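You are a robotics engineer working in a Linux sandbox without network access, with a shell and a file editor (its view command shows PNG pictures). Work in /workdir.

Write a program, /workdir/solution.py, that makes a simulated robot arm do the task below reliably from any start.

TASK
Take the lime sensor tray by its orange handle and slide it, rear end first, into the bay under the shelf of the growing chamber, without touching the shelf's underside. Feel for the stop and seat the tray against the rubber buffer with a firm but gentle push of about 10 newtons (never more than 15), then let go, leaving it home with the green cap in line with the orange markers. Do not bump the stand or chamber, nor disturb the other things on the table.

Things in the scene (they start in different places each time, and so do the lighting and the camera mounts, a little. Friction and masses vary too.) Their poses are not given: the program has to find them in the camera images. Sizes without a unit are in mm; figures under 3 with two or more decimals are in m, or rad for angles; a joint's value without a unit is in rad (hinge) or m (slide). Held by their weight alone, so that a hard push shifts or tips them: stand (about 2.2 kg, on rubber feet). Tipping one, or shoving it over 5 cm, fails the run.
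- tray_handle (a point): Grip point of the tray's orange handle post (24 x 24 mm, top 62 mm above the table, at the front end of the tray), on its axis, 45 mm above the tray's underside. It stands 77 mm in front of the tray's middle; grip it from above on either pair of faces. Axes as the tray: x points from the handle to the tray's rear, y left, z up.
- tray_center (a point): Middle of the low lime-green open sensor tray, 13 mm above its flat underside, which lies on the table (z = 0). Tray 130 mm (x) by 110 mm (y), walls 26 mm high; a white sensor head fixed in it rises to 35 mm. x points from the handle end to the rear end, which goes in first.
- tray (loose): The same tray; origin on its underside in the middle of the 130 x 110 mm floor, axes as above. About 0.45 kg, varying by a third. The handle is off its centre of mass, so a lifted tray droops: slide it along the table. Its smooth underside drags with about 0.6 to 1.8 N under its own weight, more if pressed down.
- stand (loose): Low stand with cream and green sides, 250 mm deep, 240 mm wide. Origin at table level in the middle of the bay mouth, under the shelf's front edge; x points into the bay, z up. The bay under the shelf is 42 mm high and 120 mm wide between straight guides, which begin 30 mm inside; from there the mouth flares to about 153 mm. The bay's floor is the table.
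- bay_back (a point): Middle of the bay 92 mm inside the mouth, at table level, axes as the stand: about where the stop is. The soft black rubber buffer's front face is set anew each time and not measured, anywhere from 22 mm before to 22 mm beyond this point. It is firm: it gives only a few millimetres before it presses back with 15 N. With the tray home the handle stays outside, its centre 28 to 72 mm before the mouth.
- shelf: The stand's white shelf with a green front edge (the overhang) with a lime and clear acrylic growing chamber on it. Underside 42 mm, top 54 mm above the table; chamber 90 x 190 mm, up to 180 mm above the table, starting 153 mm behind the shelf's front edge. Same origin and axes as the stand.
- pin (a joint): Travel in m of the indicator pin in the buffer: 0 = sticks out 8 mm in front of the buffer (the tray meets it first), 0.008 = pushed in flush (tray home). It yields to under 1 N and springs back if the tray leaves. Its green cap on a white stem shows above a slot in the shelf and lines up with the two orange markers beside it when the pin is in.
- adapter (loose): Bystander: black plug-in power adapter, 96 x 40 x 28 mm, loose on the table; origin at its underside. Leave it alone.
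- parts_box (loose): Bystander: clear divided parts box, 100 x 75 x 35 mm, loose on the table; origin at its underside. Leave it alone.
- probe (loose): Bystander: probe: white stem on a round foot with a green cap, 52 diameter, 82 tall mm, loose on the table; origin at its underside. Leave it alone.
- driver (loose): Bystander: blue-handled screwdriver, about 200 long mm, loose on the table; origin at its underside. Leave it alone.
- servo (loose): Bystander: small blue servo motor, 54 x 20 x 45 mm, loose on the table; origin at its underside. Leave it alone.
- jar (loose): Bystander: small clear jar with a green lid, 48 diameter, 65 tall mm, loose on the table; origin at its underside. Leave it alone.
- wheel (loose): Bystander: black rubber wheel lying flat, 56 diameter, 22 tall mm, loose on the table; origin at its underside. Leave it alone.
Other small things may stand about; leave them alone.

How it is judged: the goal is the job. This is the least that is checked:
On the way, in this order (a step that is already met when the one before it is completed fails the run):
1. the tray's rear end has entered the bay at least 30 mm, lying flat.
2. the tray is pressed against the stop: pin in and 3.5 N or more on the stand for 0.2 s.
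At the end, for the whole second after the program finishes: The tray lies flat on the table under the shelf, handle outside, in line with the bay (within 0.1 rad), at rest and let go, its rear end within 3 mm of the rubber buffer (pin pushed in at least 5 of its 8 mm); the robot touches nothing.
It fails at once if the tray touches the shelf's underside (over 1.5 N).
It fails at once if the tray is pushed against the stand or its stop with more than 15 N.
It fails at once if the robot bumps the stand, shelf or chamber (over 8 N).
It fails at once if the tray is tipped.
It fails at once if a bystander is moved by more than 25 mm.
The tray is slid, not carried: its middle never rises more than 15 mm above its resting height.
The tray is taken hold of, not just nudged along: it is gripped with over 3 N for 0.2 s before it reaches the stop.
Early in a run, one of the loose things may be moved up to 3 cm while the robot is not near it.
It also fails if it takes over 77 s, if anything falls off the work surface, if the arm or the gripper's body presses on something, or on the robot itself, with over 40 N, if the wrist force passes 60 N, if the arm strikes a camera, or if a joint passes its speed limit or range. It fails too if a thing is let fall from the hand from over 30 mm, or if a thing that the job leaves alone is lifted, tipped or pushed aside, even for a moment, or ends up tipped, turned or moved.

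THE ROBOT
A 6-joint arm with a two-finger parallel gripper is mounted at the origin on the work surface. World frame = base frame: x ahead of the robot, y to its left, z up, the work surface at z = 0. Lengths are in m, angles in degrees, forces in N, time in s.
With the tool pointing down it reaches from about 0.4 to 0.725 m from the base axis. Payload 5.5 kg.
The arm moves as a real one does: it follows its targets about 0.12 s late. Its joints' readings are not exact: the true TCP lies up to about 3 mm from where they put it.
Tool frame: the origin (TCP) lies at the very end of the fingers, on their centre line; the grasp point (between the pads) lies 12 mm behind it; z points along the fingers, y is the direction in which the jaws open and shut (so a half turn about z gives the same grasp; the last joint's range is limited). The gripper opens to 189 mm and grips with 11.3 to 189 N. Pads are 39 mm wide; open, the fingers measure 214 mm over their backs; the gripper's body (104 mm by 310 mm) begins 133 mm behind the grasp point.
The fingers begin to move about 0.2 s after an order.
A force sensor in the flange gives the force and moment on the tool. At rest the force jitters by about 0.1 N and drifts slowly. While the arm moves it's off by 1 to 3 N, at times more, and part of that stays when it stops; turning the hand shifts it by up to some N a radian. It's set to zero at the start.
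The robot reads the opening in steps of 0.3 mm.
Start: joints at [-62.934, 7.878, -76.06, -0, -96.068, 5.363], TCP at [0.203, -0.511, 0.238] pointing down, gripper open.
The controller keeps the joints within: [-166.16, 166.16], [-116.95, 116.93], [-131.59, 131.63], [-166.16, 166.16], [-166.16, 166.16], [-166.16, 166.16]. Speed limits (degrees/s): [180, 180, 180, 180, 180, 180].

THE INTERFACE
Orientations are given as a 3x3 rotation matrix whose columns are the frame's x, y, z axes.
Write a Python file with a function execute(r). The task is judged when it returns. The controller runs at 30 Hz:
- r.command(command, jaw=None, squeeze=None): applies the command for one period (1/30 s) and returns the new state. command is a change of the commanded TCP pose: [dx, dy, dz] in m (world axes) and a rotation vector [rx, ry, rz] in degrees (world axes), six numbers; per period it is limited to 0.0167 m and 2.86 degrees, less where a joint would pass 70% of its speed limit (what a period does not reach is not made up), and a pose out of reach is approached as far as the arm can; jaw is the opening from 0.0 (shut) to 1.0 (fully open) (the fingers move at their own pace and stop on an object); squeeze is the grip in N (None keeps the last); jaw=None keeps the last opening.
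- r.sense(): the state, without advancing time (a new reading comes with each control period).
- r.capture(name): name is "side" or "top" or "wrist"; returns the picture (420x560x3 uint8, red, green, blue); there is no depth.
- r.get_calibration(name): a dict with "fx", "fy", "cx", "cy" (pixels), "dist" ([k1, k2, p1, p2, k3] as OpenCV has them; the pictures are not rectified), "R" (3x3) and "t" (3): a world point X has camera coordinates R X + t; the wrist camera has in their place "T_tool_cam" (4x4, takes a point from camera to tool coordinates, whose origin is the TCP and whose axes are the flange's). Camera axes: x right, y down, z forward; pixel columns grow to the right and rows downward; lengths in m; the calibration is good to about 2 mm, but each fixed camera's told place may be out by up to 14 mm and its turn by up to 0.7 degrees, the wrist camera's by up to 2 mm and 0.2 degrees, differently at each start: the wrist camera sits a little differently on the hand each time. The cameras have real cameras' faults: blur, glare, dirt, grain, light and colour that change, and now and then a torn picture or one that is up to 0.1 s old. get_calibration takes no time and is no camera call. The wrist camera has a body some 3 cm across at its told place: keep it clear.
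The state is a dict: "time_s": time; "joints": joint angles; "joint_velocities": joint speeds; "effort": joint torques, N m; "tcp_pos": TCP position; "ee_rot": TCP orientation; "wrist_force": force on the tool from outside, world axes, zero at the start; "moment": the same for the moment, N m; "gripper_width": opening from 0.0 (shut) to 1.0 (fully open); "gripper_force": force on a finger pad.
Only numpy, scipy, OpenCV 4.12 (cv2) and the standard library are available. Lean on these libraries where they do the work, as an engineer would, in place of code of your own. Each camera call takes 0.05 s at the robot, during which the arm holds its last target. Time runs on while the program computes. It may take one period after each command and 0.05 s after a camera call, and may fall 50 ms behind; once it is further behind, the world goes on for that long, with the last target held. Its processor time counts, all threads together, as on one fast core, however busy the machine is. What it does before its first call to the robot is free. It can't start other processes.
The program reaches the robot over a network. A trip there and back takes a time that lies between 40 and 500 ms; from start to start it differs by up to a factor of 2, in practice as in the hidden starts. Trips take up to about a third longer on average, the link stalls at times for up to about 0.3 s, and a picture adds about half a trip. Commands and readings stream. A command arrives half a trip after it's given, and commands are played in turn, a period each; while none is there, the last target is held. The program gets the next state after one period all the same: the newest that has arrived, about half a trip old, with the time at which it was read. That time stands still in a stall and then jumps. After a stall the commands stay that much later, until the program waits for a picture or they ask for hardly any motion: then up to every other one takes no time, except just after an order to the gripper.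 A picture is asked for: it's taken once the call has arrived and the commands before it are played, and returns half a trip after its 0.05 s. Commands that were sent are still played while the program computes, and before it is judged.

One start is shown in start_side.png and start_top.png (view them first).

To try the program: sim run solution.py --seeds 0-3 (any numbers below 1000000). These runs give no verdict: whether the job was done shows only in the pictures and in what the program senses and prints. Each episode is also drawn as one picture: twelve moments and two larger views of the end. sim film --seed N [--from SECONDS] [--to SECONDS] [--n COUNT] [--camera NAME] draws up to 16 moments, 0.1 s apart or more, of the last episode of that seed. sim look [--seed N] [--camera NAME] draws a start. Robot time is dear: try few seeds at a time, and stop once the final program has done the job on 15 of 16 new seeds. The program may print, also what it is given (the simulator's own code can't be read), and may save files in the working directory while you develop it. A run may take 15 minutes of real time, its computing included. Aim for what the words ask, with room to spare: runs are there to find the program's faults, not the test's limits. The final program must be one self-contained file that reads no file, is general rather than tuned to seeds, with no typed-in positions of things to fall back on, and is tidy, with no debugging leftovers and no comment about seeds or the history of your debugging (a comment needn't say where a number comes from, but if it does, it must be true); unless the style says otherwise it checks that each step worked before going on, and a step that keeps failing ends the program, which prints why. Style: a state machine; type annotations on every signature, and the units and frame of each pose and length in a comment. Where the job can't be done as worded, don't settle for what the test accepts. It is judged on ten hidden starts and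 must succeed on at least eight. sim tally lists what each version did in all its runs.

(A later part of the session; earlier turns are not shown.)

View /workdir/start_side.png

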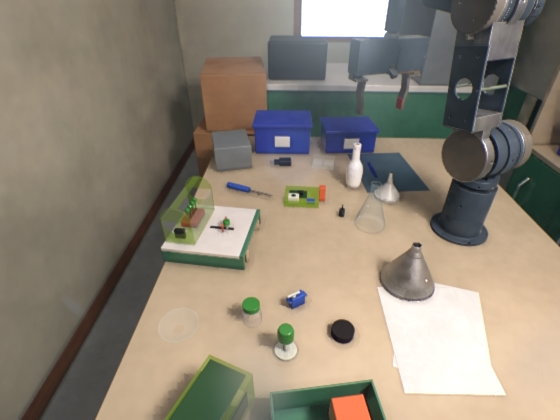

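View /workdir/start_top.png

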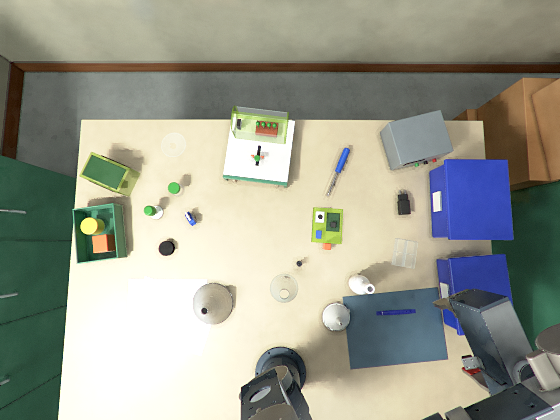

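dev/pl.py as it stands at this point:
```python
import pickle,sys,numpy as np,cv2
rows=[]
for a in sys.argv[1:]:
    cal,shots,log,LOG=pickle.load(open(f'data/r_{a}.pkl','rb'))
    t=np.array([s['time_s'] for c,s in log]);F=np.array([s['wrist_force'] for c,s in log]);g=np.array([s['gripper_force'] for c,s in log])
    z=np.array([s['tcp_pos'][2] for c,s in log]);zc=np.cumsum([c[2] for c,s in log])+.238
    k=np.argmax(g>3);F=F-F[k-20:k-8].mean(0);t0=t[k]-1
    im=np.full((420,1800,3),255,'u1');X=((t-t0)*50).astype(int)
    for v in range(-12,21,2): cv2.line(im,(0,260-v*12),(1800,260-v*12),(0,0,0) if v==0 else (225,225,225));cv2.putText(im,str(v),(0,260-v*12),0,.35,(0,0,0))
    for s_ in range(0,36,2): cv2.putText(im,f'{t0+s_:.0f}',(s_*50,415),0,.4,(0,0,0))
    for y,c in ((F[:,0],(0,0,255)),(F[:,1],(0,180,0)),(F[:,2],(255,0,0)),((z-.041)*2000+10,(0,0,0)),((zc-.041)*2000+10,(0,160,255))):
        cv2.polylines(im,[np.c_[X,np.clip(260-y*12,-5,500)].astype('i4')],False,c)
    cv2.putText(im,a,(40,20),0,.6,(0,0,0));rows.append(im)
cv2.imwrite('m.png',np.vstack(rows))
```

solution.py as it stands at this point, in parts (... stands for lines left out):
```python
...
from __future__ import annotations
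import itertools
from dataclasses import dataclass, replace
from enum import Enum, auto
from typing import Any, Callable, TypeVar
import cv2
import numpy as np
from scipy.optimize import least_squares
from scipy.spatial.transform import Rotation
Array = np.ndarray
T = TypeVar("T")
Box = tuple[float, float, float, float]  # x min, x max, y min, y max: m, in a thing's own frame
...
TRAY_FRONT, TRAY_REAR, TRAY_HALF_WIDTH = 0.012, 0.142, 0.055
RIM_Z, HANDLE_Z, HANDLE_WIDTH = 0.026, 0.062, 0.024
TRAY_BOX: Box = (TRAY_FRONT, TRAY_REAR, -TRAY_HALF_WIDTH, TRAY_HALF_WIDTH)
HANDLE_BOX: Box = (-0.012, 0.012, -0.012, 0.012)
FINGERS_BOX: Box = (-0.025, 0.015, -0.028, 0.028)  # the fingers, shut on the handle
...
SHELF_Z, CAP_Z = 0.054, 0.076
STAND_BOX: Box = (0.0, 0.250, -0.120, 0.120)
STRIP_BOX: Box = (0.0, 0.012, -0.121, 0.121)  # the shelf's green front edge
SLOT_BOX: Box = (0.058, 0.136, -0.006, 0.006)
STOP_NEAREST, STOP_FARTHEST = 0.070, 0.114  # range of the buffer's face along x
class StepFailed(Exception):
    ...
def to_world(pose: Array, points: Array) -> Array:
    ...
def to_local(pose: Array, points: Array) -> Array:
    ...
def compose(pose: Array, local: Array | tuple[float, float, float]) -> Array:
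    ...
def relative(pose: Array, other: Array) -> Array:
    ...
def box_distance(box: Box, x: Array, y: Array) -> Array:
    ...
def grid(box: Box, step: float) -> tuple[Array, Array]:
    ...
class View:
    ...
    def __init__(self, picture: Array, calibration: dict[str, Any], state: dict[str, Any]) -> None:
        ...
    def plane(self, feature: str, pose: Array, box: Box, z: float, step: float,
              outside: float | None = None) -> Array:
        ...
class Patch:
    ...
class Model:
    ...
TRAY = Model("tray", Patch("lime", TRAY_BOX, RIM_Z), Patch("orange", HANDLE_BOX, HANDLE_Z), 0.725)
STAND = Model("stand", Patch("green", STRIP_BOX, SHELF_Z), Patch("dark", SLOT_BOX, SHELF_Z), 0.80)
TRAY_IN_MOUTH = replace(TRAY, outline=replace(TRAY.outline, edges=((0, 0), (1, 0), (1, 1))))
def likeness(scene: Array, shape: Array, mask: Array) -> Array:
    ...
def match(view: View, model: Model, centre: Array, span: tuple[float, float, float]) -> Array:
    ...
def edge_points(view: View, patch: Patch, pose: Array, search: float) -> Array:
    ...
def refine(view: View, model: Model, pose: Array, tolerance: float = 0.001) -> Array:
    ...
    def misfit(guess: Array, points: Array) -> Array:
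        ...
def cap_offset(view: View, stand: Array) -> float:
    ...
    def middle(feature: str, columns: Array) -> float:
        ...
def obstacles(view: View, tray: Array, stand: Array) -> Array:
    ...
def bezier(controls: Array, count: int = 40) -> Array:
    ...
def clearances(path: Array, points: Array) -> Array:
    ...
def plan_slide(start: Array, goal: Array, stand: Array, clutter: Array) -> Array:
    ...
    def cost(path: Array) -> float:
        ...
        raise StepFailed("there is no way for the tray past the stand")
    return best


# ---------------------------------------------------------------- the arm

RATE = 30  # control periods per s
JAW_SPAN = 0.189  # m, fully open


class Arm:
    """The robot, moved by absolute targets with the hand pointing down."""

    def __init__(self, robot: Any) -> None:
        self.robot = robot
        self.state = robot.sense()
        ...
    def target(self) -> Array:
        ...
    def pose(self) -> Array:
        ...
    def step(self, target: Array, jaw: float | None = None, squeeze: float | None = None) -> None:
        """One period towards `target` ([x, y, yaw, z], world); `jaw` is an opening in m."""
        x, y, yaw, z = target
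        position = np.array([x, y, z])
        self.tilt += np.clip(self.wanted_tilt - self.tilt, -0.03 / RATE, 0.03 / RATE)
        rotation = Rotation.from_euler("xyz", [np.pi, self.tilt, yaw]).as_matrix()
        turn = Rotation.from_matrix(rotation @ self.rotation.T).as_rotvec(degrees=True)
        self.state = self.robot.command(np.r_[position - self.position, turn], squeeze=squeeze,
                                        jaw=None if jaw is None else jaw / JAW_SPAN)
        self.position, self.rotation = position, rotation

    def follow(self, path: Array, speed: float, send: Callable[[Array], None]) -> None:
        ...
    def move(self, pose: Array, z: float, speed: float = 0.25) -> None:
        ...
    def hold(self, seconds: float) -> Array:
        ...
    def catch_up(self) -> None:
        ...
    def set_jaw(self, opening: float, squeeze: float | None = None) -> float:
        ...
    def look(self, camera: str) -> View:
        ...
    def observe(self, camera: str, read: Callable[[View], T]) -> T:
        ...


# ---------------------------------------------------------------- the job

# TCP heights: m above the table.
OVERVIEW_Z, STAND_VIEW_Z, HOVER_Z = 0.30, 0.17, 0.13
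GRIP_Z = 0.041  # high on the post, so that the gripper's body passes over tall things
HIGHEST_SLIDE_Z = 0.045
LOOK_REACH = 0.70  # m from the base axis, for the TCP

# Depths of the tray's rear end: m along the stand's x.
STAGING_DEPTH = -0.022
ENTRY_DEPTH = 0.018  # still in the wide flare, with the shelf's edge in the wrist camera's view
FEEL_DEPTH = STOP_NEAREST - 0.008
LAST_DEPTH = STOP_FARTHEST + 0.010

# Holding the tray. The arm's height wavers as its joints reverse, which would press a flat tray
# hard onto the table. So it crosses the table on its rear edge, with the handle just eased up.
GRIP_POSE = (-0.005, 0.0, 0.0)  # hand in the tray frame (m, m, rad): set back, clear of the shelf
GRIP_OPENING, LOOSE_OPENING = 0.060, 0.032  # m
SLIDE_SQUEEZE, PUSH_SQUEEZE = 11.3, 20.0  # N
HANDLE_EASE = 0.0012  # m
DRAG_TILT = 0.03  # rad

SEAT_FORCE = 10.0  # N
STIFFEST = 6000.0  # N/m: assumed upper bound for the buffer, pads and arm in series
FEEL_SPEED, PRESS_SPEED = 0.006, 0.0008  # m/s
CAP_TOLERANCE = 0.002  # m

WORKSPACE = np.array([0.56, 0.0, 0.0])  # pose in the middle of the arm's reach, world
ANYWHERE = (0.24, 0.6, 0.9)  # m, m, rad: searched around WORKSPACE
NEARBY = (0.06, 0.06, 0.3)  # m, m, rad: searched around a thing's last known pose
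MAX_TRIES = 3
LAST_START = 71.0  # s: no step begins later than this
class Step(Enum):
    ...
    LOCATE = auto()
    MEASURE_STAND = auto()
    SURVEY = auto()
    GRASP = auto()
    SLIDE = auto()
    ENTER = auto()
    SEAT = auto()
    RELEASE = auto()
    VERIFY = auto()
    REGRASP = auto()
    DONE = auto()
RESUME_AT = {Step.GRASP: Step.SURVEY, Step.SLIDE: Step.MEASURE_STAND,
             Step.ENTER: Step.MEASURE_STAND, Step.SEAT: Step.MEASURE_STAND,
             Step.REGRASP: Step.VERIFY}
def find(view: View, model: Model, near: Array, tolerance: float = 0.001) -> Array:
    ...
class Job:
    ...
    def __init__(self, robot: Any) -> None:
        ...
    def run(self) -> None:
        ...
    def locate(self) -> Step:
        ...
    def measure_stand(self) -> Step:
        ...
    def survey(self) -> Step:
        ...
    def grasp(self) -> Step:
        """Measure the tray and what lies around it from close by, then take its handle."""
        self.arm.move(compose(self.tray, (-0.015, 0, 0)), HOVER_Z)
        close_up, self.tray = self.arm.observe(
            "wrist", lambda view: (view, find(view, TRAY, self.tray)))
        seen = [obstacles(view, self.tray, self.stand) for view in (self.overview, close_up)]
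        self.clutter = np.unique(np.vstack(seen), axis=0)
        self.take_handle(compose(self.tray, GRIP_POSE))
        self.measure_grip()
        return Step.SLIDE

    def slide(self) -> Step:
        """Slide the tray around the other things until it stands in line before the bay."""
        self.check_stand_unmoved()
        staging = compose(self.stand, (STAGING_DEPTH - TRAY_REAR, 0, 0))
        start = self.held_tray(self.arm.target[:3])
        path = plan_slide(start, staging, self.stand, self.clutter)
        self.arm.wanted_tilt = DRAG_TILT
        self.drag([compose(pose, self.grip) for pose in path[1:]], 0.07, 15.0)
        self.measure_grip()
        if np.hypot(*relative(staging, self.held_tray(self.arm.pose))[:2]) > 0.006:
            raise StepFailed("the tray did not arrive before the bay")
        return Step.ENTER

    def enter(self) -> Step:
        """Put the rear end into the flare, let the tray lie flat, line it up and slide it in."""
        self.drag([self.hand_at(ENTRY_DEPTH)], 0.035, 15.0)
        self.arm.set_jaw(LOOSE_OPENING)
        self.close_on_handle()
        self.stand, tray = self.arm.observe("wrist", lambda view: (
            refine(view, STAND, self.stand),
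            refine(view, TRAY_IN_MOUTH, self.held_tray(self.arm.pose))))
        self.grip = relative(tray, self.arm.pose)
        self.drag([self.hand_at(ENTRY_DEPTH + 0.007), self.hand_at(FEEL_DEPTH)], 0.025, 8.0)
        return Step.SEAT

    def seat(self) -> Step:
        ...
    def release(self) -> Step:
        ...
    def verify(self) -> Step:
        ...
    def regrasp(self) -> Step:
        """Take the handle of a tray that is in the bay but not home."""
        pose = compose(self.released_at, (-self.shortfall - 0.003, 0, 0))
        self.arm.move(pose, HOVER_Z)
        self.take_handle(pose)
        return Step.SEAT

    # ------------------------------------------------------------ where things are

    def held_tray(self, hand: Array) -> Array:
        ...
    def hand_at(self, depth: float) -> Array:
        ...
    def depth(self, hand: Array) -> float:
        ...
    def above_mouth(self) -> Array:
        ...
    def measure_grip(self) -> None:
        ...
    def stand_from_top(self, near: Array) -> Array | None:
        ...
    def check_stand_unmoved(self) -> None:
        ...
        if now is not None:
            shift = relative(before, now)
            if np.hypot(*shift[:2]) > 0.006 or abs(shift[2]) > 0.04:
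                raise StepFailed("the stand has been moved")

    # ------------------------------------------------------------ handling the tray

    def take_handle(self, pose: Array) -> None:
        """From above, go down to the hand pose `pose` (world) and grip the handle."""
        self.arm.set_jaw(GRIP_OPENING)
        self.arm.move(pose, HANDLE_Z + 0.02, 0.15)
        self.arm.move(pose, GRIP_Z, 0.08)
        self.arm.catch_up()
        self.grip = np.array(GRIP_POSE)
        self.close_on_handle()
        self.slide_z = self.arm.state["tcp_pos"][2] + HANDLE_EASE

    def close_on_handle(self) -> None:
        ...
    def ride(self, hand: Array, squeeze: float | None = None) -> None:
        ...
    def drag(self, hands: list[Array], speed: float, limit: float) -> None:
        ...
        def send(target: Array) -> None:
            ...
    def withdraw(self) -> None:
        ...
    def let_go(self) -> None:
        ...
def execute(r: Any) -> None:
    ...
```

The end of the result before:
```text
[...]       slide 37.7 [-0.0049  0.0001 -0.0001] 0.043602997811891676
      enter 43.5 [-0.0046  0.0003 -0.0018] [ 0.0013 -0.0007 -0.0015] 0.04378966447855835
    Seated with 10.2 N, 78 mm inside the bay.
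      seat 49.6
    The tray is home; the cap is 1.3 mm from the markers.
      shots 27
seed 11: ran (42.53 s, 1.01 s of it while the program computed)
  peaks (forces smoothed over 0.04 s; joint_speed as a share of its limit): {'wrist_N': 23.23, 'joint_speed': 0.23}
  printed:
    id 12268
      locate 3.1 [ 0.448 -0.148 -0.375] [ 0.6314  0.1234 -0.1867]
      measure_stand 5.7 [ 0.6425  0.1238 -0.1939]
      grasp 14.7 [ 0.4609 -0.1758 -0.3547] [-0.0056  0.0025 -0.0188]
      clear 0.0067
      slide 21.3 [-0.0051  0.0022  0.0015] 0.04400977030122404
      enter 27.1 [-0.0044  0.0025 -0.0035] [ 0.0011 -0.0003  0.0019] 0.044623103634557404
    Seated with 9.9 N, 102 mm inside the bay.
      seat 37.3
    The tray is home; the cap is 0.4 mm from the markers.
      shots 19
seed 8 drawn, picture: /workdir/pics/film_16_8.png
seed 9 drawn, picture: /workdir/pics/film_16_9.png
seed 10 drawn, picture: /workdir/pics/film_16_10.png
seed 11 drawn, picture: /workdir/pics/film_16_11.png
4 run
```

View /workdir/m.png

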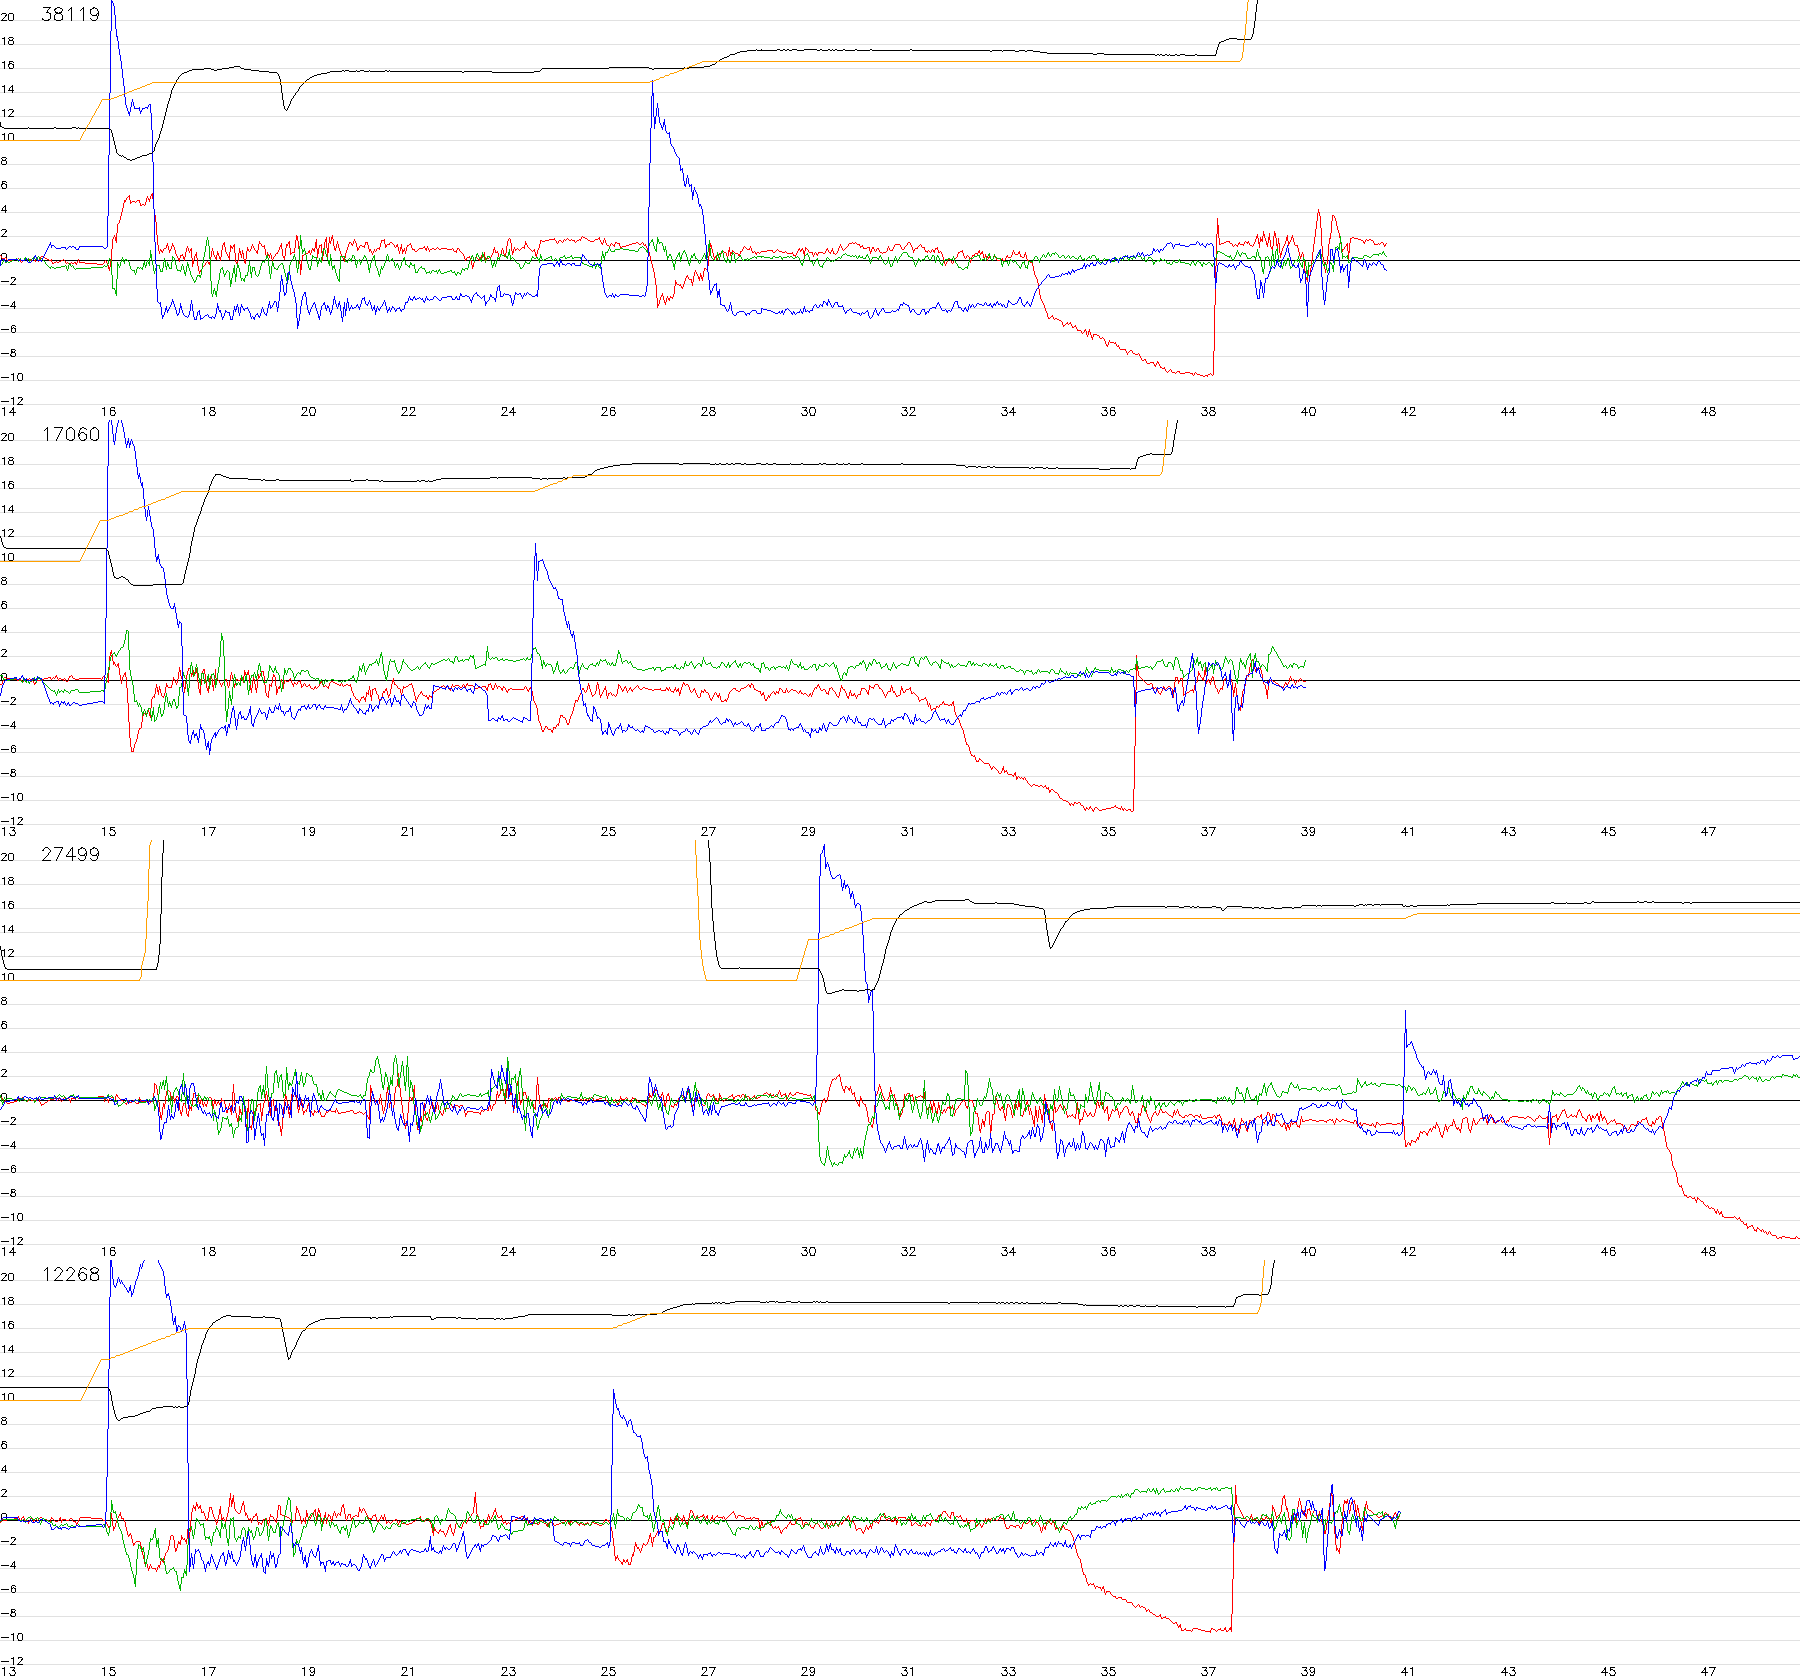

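```bash
cd /workdir; cat > dev/pp.py <<'E'
import pickle,sys,numpy as np,cv2
sys.path.insert(0,'.');from solution import *
o=[]
for a in sys.argv[1:]:
    cal,shots,log,LOG=pickle.load(open(f'data/r_{a}.pkl','rb'))
    n,im,s=[x for x in shots if x[0]=='wrist' and x[2]['tcp_pos'][2]>.28][-1]
    v=View(im,cal['wrist'],s);v.features['c']=im[...,::-1].copy()
    b=(.32,.76,-.42,.3);I=v.plane('c',np.zeros(3),b,0,.001,0.0);I=(255*(I/255)**.7).astype('u1')
    px=lambda P:np.round((np.array(P)-[b[0],b[2]])[...,::-1]*1000).astype('i4')
    best,stand,cl=LOG['plan']
    R=lambda B:[(B[0],B[2]),(B[1],B[2]),(B[1],B[3]),(B[0],B[3])]
    for p in best[::3]:
        for B in (TRAY_BOX,FINGERS_BOX): cv2.polylines(I,[px(to_world(p,R(B)))],True,(255,0,0))
    cv2.polylines(I,[px(to_world(stand,R(STAND_BOX)))],True,(0,0,255))
    d=clearances(best,cl)
    for p,e in zip(cl,d): cv2.circle(I,tuple(px(p).tolist()),2,(0,0,255) if e<.012 else (255,0,255),-1)
    I=I[::-1,::-1].copy();cv2.putText(I,a,(5,20),0,.6,(255,255,255));o.append(I)
while len(o)%2:o.append(o[0]*0)
cv2.imwrite('m2.png',np.vstack([np.hstack(o[i:i+2]) for i in range(0,len(o),2)]))
E
python3 dev/pp.py $(awk '$1=="id"{print $2}' o.txt)
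```

View /workdir/m2.png

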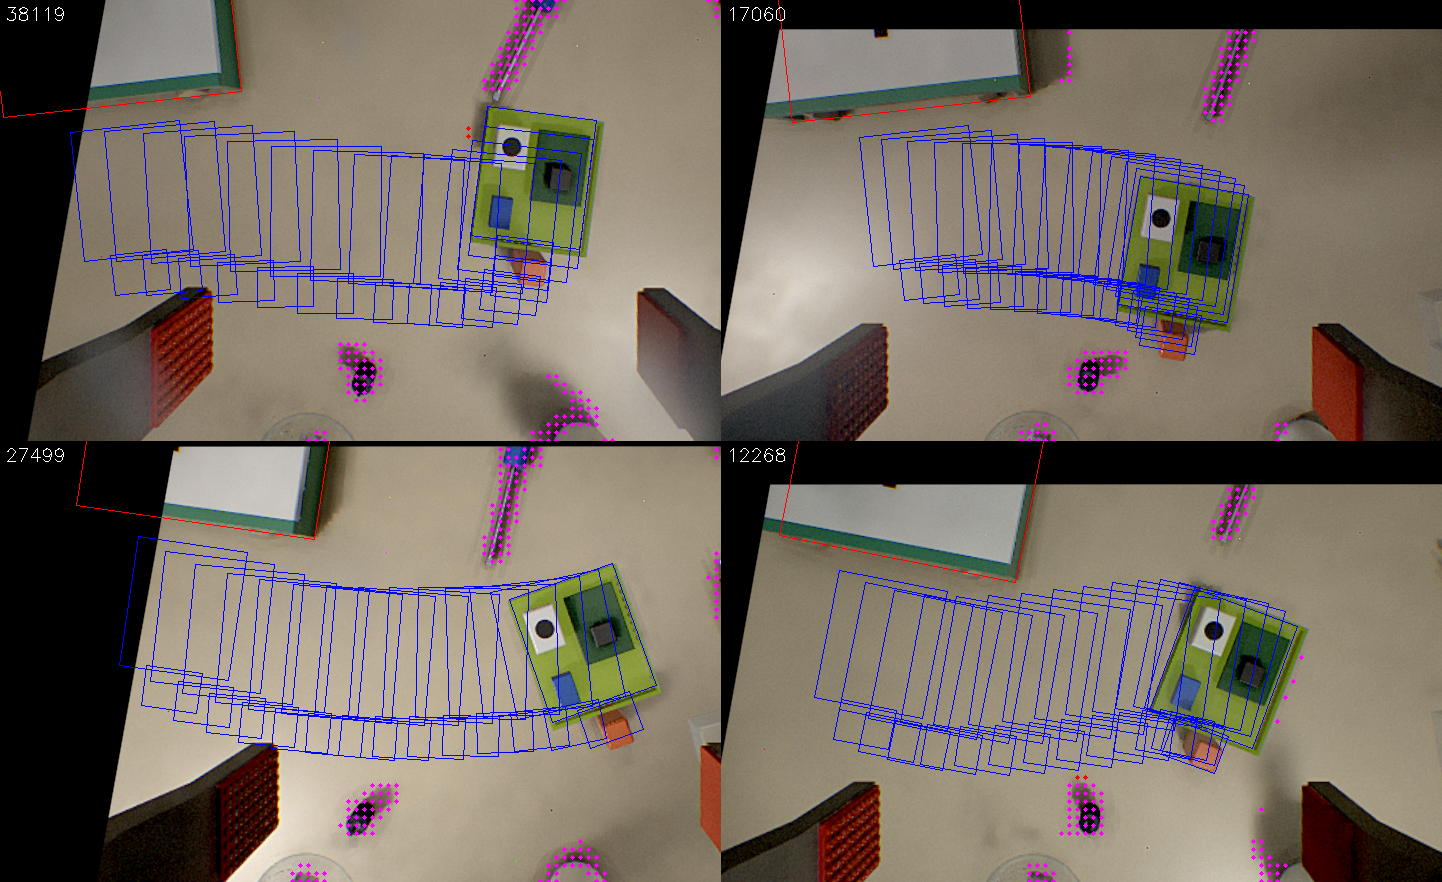

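```bash
cd /workdir; python3 - <<'E'
s=open('solution.py').read()
def rep(a,b):
    global s
    assert s.count(a)==1,a
    s=s.replace(a,b)
rep("self.tilt += np.clip(self.wanted_tilt - self.tilt, -0.03 / RATE, 0.03 / RATE)","self.tilt += (self.wanted_tilt - self.tilt) / (TILT_TIME * RATE)")
rep("JAW_SPAN = 0.189  # m, fully open\n","JAW_SPAN = 0.189  # m, fully open\nTILT_TIME = 2.5  # s, time constant with which the hand takes up a wanted tilt\n")
rep("HIGHEST_SLIDE_Z = 0.045\n","")
rep('''HANDLE_EASE = 0.0012  # m
DRAG_TILT = 0.03  # rad
''','''HANDLE_EASE = 0.003  # m
DRAG_TILT = 0.10  # rad: the handle turns in the light grip, which keeps the rear edge down
HEIGHT_YIELD = 1.5e-5  # m/s per N of vertical force
''')
rep('''        self.arm.wanted_tilt = DRAG_TILT
        self.drag(''','''        self.slide_z += HANDLE_EASE
        self.arm.wanted_tilt = DRAG_TILT
        self.arm.move(self.arm.target[:3], self.slide_z)
        self.drag(''')
rep('''        self.arm.set_jaw(LOOSE_OPENING)
''','''        self.arm.wanted_tilt = self.arm.tilt
        self.arm.set_jaw(LOOSE_OPENING)
''')
rep('''        self.take_handle(compose(self.tray, GRIP_POSE))
''','''        self.descend(compose(self.tray, GRIP_POSE))
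        self.close_on_handle()
''')
rep('''        pose = compose(self.released_at, (-self.shortfall - 0.003, 0, 0))
        self.arm.move(pose, HOVER_Z)
        self.take_handle(pose)
''','''        pose = compose(self.released_at, (-self.shortfall - 0.003, 0, 0))
        run_up = compose(pose, (-0.010, 0, 0))  # so that no joint reverses once the tray is held
        self.arm.move(run_up, HOVER_Z)
        self.descend(run_up)
        self.arm.move(pose, GRIP_Z, 0.02)
        self.close_on_handle()
''')
a=s.index("    def take_handle");b=s.index("    def drag(")
s=s[:a]+'''    def descend(self, pose: Array) -> None:
        """From above, lower the fingers around the handle, to the world hand pose `pose`."""
        self.arm.set_jaw(GRIP_OPENING)
        self.arm.move(pose, HANDLE_Z + 0.02, 0.15)
        self.arm.move(pose, GRIP_Z, 0.08)
        self.grip = np.array(GRIP_POSE)

    def close_on_handle(self) -> None:
        """Zero the force reading, then shut the fingers and check that the handle is in them."""
        self.arm.catch_up()
        self.tare = self.arm.hold(0.2)
        self.slide_z = self.arm.target[3] + 0.0001  # the arm sinks about this much as it sets off
        self.holding = True
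        if abs(self.arm.set_jaw(0.0, SLIDE_SQUEEZE) - HANDLE_WIDTH) > 0.004:
            raise StepFailed("the fingers did not close on the handle")

    def ride(self, hand: Array, squeeze: float | None = None) -> None:
        """One period towards the world hand pose `hand`, leaving the tray's weight to the table."""
        self.slide_z += HEIGHT_YIELD * (self.arm.state["wrist_force"] - self.tare)[2] / RATE
        self.arm.step(np.r_[hand, self.slide_z], squeeze=squeeze)

'''+s[b:]
rep("HANDLE_EASE = 0.003 ","HANDLE_EASE = 0.0035 ")
open('solution.py','w').write(s)
E
cat solution.py dev/z_wrap.py > dev/try.py; sim run dev/try.py --seeds 0-3 | tee o.txt; python3 dev/pl.py $(awk '$1=="id"{print $2}' o.txt)
```

View /workdir/m.png

```text
seed 0: ran (44.63 s, 0.91 s of it while the program computed)
  peaks (forces smoothed over 0.04 s; joint_speed as a share of its limit): {'wrist_N': 22.89, 'joint_speed': 0.24}
  printed:
    id 4710
      locate 3.0 [ 0.48 -0.22 -0.3 ] [0.6701 0.1342 0.0314]
      measure_stand 5.8 [0.6567 0.1326 0.0347]
      grasp 14.8 [ 0.4787 -0.2173 -0.2647] [-0.0055  0.002  -0.0112]
      clear 0.0178
      slide 21.7 [-0.0048  0.002   0.0016] 0.04442593197737877
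      enter 28.2 [-0.0052  0.002  -0.0018] [ 0.0019 -0.001   0.0014] 0.04460534044669807
    Seated with 10.0 N, 91 mm inside the bay.
      seat 38.1
    The tray is home; the cap is 0.0 mm from the markers.
      shots 22
seed 1: ran (41.95 s, 0.92 s of it while the program computed)
  peaks (forces smoothed over 0.04 s; joint_speed as a share of its limit): {'wrist_N': 20.71, 'joint_speed': 0.29}
  printed:
    id 23599
      locate 3.0 [ 0.46  -0.216 -0.075] [0.659  0.1908 0.1752]
      measure_stand 6.0 [0.6664 0.1749 0.1758]
      grasp 15.2 [ 0.4569 -0.256  -0.0896] [-0.0055  0.0003 -0.0045]
      clear 0.0317
      slide 22.9 [-0.0047  0.0002  0.0011] 0.044367560046215775
      enter 29.2 [-0.0052  0.0003 -0.0029] [ 0.0015 -0.0003  0.0002] 0.044517209551506585
    Seated with 10.0 N, 74 mm inside the bay.
      seat 35.1
    The tray is home; the cap is 0.9 mm from the markers.
      shots 22
seed 2: ran (47.21 s, 0.88 s of it while the program computed)
  peaks (forces smoothed over 0.04 s; joint_speed as a share of its limit): {'wrist_N': 20.36, 'joint_speed': 0.25}
  printed:
    id 19117
      locate 3.0 [ 0.496 -0.208 -0.   ] [0.6886 0.1977 0.1308]
      measure_stand 6.0 [0.6711 0.1939 0.1252]
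      grasp 14.9 [ 0.48   -0.2151  0.0304] [-0.0055  0.0021 -0.0134]
      clear 0.0177
      slide 22.2 [-0.005   0.0019  0.0048] 0.044336151200404524
      enter 28.5 [-0.0054  0.002   0.0011] [ 0.0013 -0.0006  0.0004] 0.044523285909159716
    Seated with 8.9 N, 95 mm inside the bay.
      seat 40.5
    The tray is home; the cap is 0.5 mm from the markers.
      shots 22
seed 3: ran (43.03 s, 0.98 s of it while the program computed)
  peaks (forces smoothed over 0.04 s; joint_speed as a share of its limit): {'wrist_N': 21.81, 'joint_speed': 0.23}
  printed:
    id 6367
      locate 3.0 [ 0.456 -0.224 -0.375] [0.6464 0.0872 0.0233]
      measure_stand 5.6 [0.6416 0.0961 0.0295]
      grasp 14.5 [ 0.4324 -0.219  -0.3358] [-0.0055  0.0015 -0.0086]
      clear 0.0127
      slide 21.4 [-0.0048  0.0013  0.0024] 0.044401844276941195
      enter 27.7 [-0.0052  0.0014 -0.0027] [ 0.0018 -0.001  -0.0003] 0.0445663710907658
    Seated with 10.0 N, 85 mm inside the bay.
      seat 36.2
    The tray is home; the cap is 1.0 mm from the markers.
      shots 22
seed 0 drawn, picture: /workdir/pics/film_20_0.png
seed 1 drawn, picture: /workdir/pics/film_20_1.png
seed 2 drawn, picture: /workdir/pics/film_20_2.png
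seed 3 drawn, picture: /workdir/pics/film_20_3.png
4 run
```

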